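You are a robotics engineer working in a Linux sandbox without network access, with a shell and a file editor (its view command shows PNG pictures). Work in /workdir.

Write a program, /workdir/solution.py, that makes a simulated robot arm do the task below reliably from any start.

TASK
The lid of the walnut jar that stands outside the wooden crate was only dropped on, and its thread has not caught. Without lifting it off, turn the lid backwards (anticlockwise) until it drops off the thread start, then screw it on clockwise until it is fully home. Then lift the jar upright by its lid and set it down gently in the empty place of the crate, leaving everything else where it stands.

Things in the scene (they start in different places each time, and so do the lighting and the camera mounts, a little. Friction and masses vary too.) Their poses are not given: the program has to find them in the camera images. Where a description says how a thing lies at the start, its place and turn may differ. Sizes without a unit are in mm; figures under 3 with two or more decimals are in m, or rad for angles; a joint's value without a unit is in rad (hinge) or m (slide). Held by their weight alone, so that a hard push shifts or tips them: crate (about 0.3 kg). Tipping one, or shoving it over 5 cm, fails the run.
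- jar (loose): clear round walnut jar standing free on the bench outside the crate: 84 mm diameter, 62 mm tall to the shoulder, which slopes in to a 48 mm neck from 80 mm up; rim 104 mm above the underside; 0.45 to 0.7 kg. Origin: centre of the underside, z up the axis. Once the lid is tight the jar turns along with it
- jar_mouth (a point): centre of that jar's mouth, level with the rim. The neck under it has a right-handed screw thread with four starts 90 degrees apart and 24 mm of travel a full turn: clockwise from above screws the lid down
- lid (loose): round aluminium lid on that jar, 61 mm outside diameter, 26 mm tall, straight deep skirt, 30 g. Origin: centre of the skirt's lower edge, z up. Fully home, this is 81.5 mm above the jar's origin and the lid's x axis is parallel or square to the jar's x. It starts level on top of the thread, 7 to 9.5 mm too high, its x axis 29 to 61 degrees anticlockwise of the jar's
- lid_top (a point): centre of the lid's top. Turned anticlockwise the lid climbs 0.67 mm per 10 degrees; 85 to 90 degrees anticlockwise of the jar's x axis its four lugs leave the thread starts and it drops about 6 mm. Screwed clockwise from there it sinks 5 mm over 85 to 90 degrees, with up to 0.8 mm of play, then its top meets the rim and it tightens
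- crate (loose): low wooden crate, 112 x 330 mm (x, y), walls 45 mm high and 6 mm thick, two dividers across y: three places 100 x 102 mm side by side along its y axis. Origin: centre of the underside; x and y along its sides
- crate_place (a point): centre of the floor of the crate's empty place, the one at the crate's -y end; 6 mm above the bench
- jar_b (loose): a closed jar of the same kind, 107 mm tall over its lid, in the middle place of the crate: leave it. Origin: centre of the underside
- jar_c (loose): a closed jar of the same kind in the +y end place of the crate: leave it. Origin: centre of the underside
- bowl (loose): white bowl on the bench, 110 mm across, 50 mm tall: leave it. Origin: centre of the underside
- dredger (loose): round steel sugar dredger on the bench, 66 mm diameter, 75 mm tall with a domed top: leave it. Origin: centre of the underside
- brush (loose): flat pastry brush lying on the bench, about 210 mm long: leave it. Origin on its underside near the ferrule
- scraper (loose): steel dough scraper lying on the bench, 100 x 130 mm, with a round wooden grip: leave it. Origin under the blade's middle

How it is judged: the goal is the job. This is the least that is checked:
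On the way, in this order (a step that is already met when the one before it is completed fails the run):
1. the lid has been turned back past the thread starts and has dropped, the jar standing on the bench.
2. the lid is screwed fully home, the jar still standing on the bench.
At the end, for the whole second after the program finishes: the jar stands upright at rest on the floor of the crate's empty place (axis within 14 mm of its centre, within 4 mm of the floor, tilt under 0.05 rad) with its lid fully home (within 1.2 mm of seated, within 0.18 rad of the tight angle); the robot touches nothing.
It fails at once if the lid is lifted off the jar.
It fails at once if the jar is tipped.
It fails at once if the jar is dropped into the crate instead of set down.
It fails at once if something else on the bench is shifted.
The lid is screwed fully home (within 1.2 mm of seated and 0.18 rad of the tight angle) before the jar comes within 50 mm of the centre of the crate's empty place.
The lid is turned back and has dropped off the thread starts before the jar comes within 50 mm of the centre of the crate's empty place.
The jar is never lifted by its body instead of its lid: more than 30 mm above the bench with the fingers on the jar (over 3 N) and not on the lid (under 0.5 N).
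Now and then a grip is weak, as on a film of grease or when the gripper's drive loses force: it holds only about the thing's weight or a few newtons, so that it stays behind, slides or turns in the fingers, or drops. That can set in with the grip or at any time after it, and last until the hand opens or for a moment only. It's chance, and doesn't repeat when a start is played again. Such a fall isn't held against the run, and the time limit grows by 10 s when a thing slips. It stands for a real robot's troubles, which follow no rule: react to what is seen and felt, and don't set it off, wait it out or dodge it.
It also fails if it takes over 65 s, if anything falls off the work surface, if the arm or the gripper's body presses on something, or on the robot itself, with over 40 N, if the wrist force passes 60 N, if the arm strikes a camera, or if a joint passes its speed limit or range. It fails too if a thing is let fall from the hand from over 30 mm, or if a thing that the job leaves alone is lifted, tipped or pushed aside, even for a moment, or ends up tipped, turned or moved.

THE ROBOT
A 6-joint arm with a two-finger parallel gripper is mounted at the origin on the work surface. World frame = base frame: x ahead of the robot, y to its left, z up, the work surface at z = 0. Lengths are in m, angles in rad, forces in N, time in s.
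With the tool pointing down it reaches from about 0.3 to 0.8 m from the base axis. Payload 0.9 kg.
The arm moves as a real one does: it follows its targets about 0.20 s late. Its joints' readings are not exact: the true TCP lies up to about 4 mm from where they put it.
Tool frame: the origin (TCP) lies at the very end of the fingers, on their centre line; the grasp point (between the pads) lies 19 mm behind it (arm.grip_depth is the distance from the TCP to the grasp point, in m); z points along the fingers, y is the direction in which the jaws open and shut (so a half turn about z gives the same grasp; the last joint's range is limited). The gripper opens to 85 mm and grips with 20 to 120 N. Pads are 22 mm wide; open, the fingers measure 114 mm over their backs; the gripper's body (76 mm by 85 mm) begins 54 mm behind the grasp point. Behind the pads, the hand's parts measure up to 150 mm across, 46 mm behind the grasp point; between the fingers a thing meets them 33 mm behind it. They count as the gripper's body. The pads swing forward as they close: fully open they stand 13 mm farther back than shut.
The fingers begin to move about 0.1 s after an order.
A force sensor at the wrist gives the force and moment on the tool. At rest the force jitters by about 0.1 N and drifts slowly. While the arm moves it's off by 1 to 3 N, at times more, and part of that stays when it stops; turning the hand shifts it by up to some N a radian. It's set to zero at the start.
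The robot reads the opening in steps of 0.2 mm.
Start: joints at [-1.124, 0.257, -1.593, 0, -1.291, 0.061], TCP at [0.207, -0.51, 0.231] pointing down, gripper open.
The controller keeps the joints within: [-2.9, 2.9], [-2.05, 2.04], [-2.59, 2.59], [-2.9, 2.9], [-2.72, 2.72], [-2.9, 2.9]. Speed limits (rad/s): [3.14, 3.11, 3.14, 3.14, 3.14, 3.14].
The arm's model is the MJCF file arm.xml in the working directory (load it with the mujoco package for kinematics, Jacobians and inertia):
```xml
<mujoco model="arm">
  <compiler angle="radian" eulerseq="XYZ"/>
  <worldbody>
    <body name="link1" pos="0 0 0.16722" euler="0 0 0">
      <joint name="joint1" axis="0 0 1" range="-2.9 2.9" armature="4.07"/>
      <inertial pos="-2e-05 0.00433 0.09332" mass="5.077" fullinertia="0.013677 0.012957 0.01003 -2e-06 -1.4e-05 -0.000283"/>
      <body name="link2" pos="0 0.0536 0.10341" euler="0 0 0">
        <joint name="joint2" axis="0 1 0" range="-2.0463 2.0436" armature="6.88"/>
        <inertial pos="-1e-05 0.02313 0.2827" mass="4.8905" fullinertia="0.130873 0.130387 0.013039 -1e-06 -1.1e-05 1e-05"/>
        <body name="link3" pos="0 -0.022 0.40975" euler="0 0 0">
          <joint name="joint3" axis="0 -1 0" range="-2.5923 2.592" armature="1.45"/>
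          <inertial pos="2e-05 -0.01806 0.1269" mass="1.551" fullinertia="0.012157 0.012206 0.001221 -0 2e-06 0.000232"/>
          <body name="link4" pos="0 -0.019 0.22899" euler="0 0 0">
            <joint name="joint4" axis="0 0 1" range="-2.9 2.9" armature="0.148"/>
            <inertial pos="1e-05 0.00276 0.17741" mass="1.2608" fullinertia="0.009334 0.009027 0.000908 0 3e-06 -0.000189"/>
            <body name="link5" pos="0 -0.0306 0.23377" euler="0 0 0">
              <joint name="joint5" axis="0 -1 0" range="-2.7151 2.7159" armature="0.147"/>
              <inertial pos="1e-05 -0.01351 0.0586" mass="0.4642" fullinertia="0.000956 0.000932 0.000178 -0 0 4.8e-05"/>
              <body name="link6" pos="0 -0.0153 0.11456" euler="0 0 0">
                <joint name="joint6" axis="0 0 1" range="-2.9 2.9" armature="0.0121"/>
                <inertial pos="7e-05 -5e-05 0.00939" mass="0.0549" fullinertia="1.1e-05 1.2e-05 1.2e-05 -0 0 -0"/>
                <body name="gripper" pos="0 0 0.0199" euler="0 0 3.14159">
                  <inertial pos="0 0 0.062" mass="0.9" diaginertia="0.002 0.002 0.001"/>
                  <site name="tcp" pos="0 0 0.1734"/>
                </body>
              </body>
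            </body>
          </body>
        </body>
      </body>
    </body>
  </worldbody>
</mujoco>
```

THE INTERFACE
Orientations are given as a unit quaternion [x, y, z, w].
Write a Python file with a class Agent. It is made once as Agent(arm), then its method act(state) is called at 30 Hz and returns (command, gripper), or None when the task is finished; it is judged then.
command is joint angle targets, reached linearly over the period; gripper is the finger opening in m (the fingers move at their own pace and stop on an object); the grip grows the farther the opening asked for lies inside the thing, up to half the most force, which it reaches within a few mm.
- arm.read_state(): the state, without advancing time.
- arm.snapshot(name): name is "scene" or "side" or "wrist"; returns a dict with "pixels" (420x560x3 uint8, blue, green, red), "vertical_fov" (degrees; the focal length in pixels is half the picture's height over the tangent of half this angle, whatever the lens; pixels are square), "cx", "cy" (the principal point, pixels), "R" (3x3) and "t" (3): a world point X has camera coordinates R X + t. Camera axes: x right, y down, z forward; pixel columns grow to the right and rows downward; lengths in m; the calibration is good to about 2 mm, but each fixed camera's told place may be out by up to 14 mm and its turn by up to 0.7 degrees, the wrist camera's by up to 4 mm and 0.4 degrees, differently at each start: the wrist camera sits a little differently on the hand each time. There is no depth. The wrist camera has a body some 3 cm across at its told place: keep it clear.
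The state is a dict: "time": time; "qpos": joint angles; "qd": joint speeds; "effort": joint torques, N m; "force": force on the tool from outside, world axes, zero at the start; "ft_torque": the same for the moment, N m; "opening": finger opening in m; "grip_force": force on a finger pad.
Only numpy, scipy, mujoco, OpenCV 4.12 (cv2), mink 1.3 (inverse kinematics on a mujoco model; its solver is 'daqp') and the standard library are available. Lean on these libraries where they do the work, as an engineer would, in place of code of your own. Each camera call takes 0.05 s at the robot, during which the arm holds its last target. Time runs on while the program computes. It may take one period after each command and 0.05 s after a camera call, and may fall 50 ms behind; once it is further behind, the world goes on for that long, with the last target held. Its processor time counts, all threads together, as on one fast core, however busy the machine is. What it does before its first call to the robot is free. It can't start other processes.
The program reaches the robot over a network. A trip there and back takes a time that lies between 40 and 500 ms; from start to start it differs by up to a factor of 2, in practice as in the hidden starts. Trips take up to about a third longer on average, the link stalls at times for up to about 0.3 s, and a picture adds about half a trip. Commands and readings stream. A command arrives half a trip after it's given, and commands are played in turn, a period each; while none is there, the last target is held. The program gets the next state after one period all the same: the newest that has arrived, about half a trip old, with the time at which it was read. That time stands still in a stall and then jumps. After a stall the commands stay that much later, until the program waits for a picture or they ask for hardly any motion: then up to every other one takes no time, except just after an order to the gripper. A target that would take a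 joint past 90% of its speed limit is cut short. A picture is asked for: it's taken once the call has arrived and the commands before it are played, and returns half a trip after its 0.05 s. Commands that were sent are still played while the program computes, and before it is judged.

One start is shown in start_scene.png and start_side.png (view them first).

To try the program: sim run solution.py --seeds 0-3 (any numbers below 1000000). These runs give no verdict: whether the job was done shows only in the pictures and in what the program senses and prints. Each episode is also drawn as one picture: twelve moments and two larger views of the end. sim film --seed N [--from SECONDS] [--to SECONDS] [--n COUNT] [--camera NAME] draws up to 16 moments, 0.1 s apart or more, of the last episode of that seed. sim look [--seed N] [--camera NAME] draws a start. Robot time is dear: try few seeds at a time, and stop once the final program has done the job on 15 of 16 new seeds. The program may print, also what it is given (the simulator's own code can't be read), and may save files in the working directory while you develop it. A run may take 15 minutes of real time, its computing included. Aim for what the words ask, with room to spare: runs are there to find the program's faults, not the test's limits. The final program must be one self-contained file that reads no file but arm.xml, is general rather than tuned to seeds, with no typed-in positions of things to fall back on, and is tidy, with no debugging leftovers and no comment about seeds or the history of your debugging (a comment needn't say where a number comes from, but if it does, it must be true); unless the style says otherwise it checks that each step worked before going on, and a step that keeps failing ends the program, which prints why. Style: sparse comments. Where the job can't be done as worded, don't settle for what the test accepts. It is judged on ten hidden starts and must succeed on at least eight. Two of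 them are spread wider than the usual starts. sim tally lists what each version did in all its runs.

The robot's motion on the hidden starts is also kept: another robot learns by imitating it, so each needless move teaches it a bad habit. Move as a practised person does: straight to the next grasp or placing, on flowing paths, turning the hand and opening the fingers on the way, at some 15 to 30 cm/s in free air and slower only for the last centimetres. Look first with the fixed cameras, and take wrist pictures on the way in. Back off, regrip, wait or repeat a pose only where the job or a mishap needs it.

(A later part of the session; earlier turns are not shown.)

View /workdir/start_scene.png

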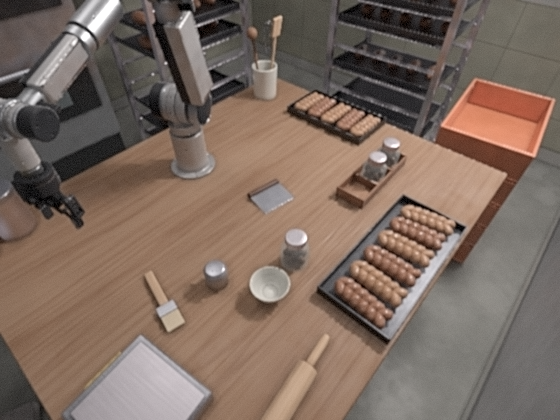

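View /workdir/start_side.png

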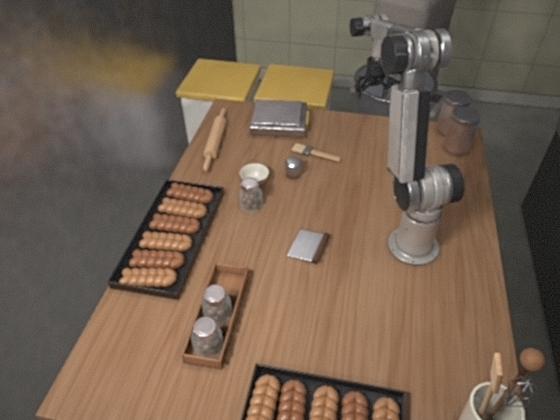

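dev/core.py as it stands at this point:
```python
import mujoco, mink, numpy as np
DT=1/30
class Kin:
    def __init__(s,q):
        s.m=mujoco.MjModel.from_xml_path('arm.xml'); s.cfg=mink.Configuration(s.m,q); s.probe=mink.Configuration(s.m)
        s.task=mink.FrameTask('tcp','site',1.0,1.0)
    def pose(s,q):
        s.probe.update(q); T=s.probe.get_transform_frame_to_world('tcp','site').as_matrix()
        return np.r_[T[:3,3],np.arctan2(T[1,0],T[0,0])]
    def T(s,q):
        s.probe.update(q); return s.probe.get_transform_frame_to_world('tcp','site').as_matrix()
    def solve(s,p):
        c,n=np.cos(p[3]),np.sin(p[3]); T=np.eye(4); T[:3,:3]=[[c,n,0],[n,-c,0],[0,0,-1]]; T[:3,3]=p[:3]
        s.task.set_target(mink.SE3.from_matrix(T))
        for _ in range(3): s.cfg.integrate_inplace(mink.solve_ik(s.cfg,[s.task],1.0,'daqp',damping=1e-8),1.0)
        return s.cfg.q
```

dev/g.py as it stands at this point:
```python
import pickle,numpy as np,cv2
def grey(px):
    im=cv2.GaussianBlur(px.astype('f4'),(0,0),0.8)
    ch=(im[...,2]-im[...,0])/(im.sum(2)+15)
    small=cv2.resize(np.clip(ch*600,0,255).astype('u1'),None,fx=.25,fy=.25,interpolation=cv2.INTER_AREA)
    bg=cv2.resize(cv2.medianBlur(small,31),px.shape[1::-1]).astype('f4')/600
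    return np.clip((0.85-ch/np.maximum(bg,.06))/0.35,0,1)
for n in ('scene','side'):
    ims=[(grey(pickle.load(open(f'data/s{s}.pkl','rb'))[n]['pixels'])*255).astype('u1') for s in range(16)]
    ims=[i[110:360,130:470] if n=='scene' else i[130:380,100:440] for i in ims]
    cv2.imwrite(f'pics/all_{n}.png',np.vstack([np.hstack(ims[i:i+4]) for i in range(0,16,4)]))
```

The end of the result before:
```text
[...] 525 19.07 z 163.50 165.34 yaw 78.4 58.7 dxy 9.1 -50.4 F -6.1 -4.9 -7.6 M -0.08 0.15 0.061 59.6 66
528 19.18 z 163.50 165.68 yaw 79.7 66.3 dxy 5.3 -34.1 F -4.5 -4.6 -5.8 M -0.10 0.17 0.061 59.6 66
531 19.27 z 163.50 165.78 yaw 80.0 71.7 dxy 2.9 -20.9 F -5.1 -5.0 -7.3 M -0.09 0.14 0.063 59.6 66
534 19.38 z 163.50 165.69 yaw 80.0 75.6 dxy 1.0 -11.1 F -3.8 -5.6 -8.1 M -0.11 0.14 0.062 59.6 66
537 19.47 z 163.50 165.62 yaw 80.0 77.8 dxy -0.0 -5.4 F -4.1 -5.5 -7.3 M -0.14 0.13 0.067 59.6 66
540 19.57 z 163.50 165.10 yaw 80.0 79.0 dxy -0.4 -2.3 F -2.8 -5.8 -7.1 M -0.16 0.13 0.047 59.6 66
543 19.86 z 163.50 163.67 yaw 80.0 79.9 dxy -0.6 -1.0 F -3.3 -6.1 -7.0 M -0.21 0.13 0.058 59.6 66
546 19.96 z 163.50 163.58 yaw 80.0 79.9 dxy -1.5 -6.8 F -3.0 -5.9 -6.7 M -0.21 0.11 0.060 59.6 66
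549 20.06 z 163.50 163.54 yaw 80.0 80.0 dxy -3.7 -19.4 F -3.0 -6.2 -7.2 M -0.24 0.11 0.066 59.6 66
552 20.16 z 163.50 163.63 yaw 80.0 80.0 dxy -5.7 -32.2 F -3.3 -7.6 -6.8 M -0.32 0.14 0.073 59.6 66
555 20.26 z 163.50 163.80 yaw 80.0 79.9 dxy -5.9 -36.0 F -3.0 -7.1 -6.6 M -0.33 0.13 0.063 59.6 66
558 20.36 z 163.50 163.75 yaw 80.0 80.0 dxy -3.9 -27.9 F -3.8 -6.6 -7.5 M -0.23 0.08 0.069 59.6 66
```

```bash
cd /workdir; cat > dev/plot.py <<'E'
import numpy as np,cv2
def plot(panels,fn,W=1500,H=150,x=None):
    out=[]
    cols=[(200,0,0),(0,0,220),(0,150,0),(150,0,150),(0,150,200),(80,80,80)]
    for name,ys in panels:
        im=np.full((H,W,3),255,'u1'); lo=min(np.nanmin(y) for y in ys); hi=max(np.nanmax(y) for y in ys)+1e-9
        n=len(ys[0]); X=np.arange(n) if x is None else np.array(x); fx=lambda v:(60+(v-X[0])/(X[-1]-X[0])*(W-70)); fy=lambda v:H-8-(v-lo)/(hi-lo)*(H-16)
        st=10**np.floor(np.log10((hi-lo)/3)); st*= 5 if (hi-lo)/st>16 else 2 if (hi-lo)/st>7 else 1
        for v in np.arange(np.ceil(lo/st)*st,hi,st): cv2.line(im,(60,int(fy(v))),(W,int(fy(v))),(215,)*3); cv2.putText(im,'%.4g'%round(v,6),(2,int(fy(v))+4),0,.4,(0,0,0))
        sx=30 if x is None else 1
        for v in np.arange(np.ceil(X[0]/sx)*sx,X[-1],sx): cv2.line(im,(int(fx(v)),0),(int(fx(v)),H),(215,)*3); cv2.putText(im,'%d'%v,(int(fx(v)),H-2),0,.35,(0,0,0))
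        for y,c in zip(ys,cols): cv2.polylines(im,[np.round(np.c_[fx(X),fy(np.array(y))]*16).astype('i4')],False,c,1,cv2.LINE_AA,4)
        cv2.putText(im,name,(70,14),0,.5,(0,0,0)); im[-1]=0; out.append(im)
    cv2.imwrite(fn,np.vstack(out))
E
cat > dev/t5.py <<'E'
import sys,pickle; sys.path.insert(0,'dev')
from core import *; from plot import *
L,S=pickle.load(open('data/e2_0.pkl','rb')); k=Kin(L[0][0]['qpos'])
C=np.array([k.solve(p).copy() for _,p,_ in L]); Q=np.array([s['qpos'] for s,_,_ in L]); E=np.array([s['effort'] for s,_,_ in L])
d=mujoco.MjData(k.m); G=[]
for (s,_,_) in L:
    d.qpos[:]=s['qpos']; mujoco.mj_forward(k.m,d); G.append(d.qfrc_bias.copy())
G=np.array(G); a,b=100,440; P=[]
for j in (1,2,4):
    P+=[(f'q{j+1} mrad cmd, meas',[(C[a-9:b-9,j]-C[a+10,j])*1e3,(Q[a:b,j]-C[a+10,j])*1e3]),('effort-g',[E[a:b,j]-G[a:b,j]])]
P+=[('F',[np.array([s['force'][i] for s,_,_ in L[a:b]]) for i in range(3)])]
plot(P,'pics/p.png',x=np.arange(a,b)/30,H=170)
ims=[c['pixels'] for c in S[4:]]; ims+=[ims[0]*0]*2
cv2.imwrite('pics/w0.png',np.vstack([np.hstack(ims[i:i+3]) for i in (0,3,6)]))
E
python dev/t5.py
```

View /workdir/pics/p.png

View /workdir/pics/w0.png

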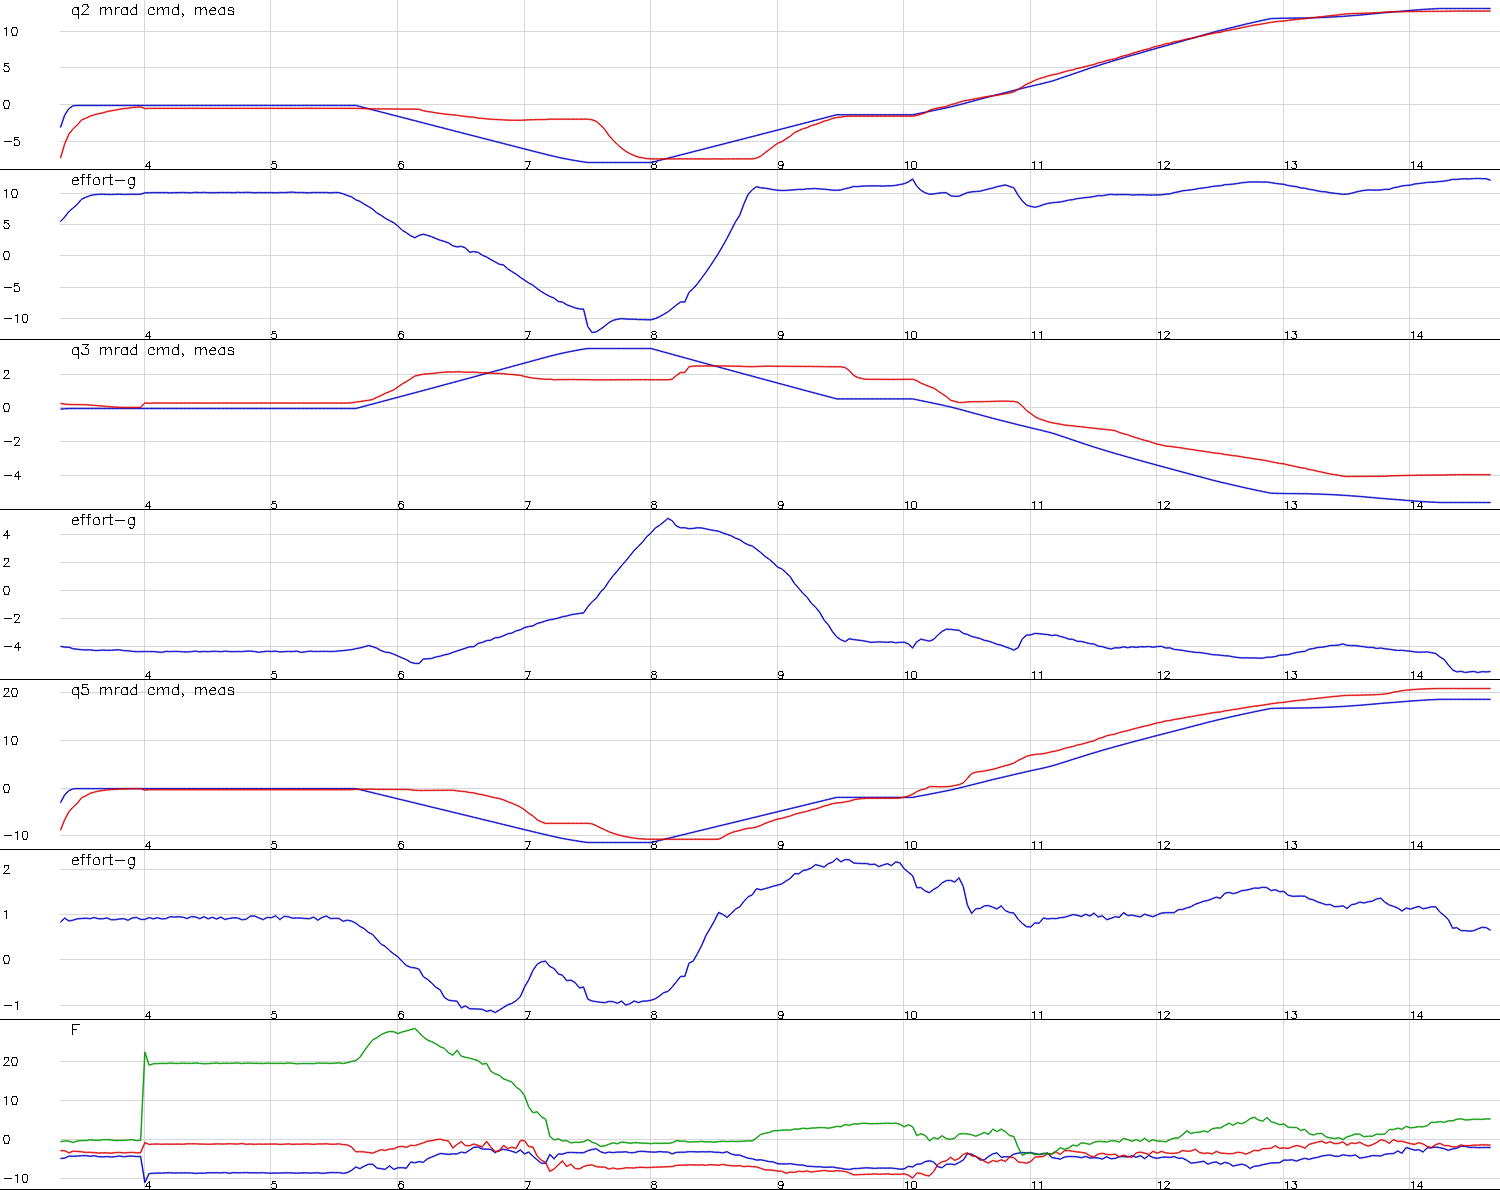

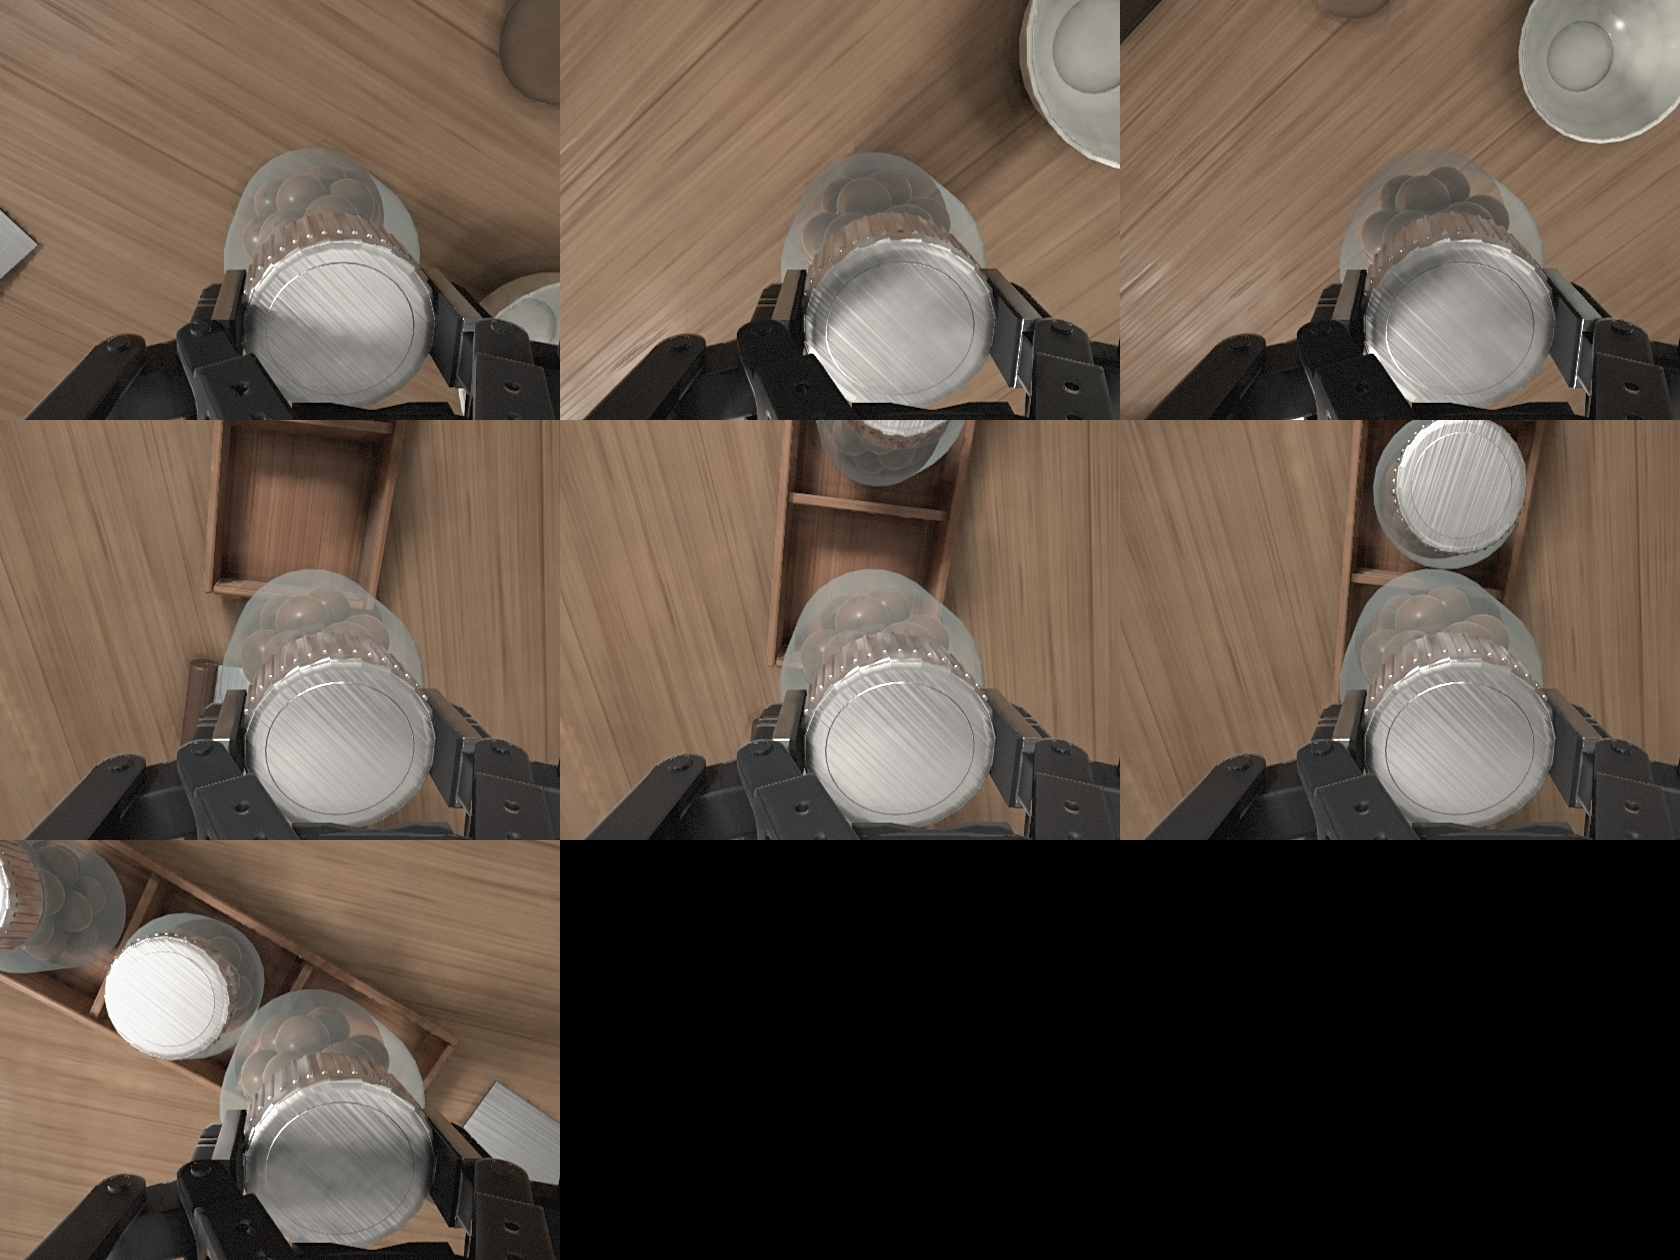

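```bash
cd /workdir; cat >> dev/t5.py <<'E'
from scipy import signal
t=np.array([s['time'] for s,_,_ in L]); QD=np.array([s['qd'] for s,_,_ in L])
i0,i1=150,432
tc=t[150:432].mean()+(np.arange(len(L))-np.arange(150,432).mean())/30
P=[]
for j in (1,2,4):
    best=None
    for dl in np.arange(0.03,.3,.02):
      for tau in (.01,.03,.06,.1,.14,.18):
        al=np.exp(-1/30/tau); r=signal.lfilter([1-al],[1,-al],C[:,j]-C[140,j])+C[140,j]
        e=np.interp(t-dl,tc,r)-Q[:,j]; sel=np.r_[160:212]
        A=np.c_[e,np.gradient(e)*30,np.cumsum(e)/30,np.ones(len(e))]; y=(E-G)[:,j]
        x,res,*_=np.linalg.lstsq(A[sel],y[sel]); 
        if best is None or res[0]<best[0]: best=(res[0],dl,tau,x,e)
    print(j,best[:4]); e=best[4]; x=best[3]
    P+=[(f'err{j+1}',[e[i0:i1]*1e3]),('I',[((E-G)[:,j]-x[0]*e)[i0:i1]])]
P+=[('F',[np.array([s['force'][i]-L[112][0]['force'][i] for s,_,_ in L[i0:i1]]) for i in range(3)])]
plot(P,'pics/p.png',x=np.arange(i0,i1)/30,H=170)
E
python dev/t5.py
```

View /workdir/pics/p.png

```text
1 (np.float64(0.5466336495440212), np.float64(0.21000000000000005), 0.1, array([3215.87267135,  199.49512836, -382.37283125,   34.17610161]))
2 (np.float64(0.20224400217650965), np.float64(0.09000000000000001), 0.18, array([1292.88518544,   40.63577632, -237.82788052,  -17.79829119]))
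4 (np.float64(0.03334180098582379), np.float64(0.23000000000000004), 0.1, array([391.9142034 ,   4.59891924, -18.3747522 ,   2.49859002]))
```

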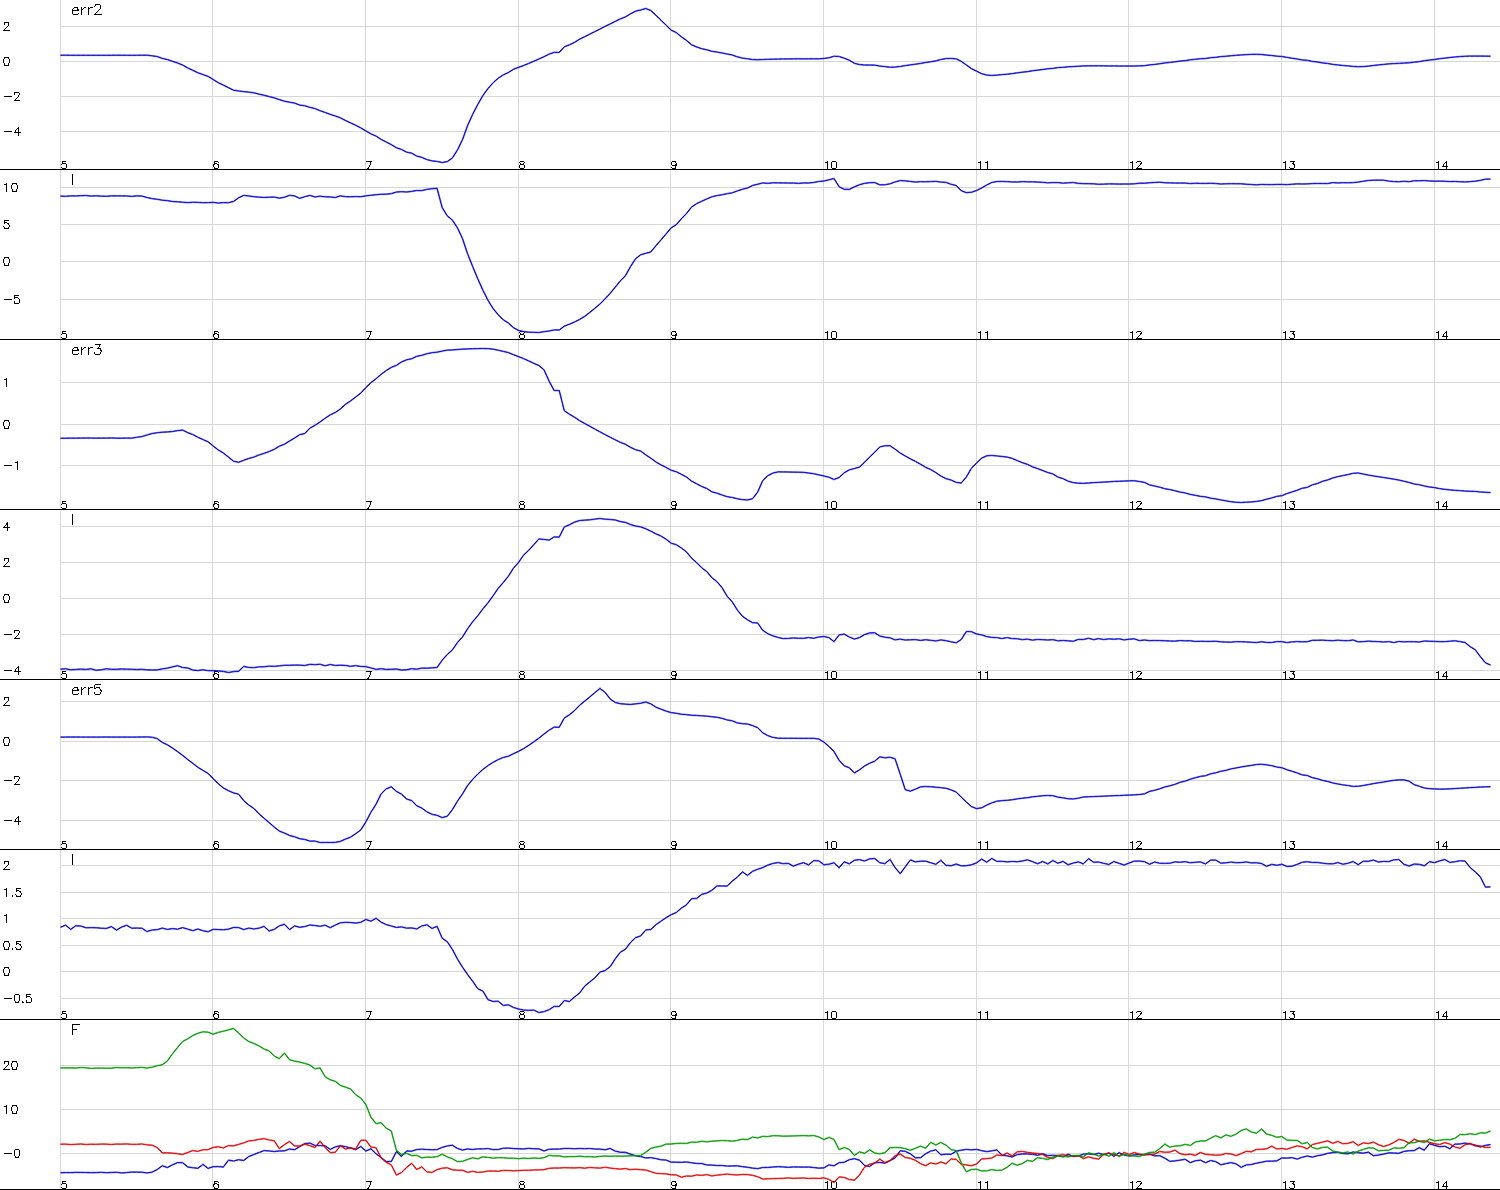

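```bash
cd /workdir; cat > dev/g.py <<'E'
import pickle,numpy as np,cv2
def red(px):
    im=np.log(cv2.GaussianBlur(px.astype('f4'),(0,0),1)+8)
    r=im[...,2]-im[...,1]-.8*(im[...,1]-im[...,0]); return np.clip((r-np.median(r[130:300,150:450]))*700+100,0,255).astype('u1')
W=[pickle.load(open(f'data/{n}.pkl','rb'))[1][i]['pixels'] for n,i in(('e2_0',7),('e2_0',8),('e1_1',9))]
top=np.hstack([red(w) for w in W])
rows=[]
for n in('scene','side'):
  for ss in (range(0,7),range(7,14)):
    ims=[red(pickle.load(open(f'data/s{s}.pkl','rb'))[n]['pixels']) for s in ss]
    rows.append(np.hstack([cv2.resize(i[120:260,290:430] if n=='scene' else i[220:380,170:330],(240,240)) for i in ims]))
cv2.imwrite('pics/z.png',np.vstack([top]+rows))
E
python dev/g.py
```

View /workdir/pics/z.png

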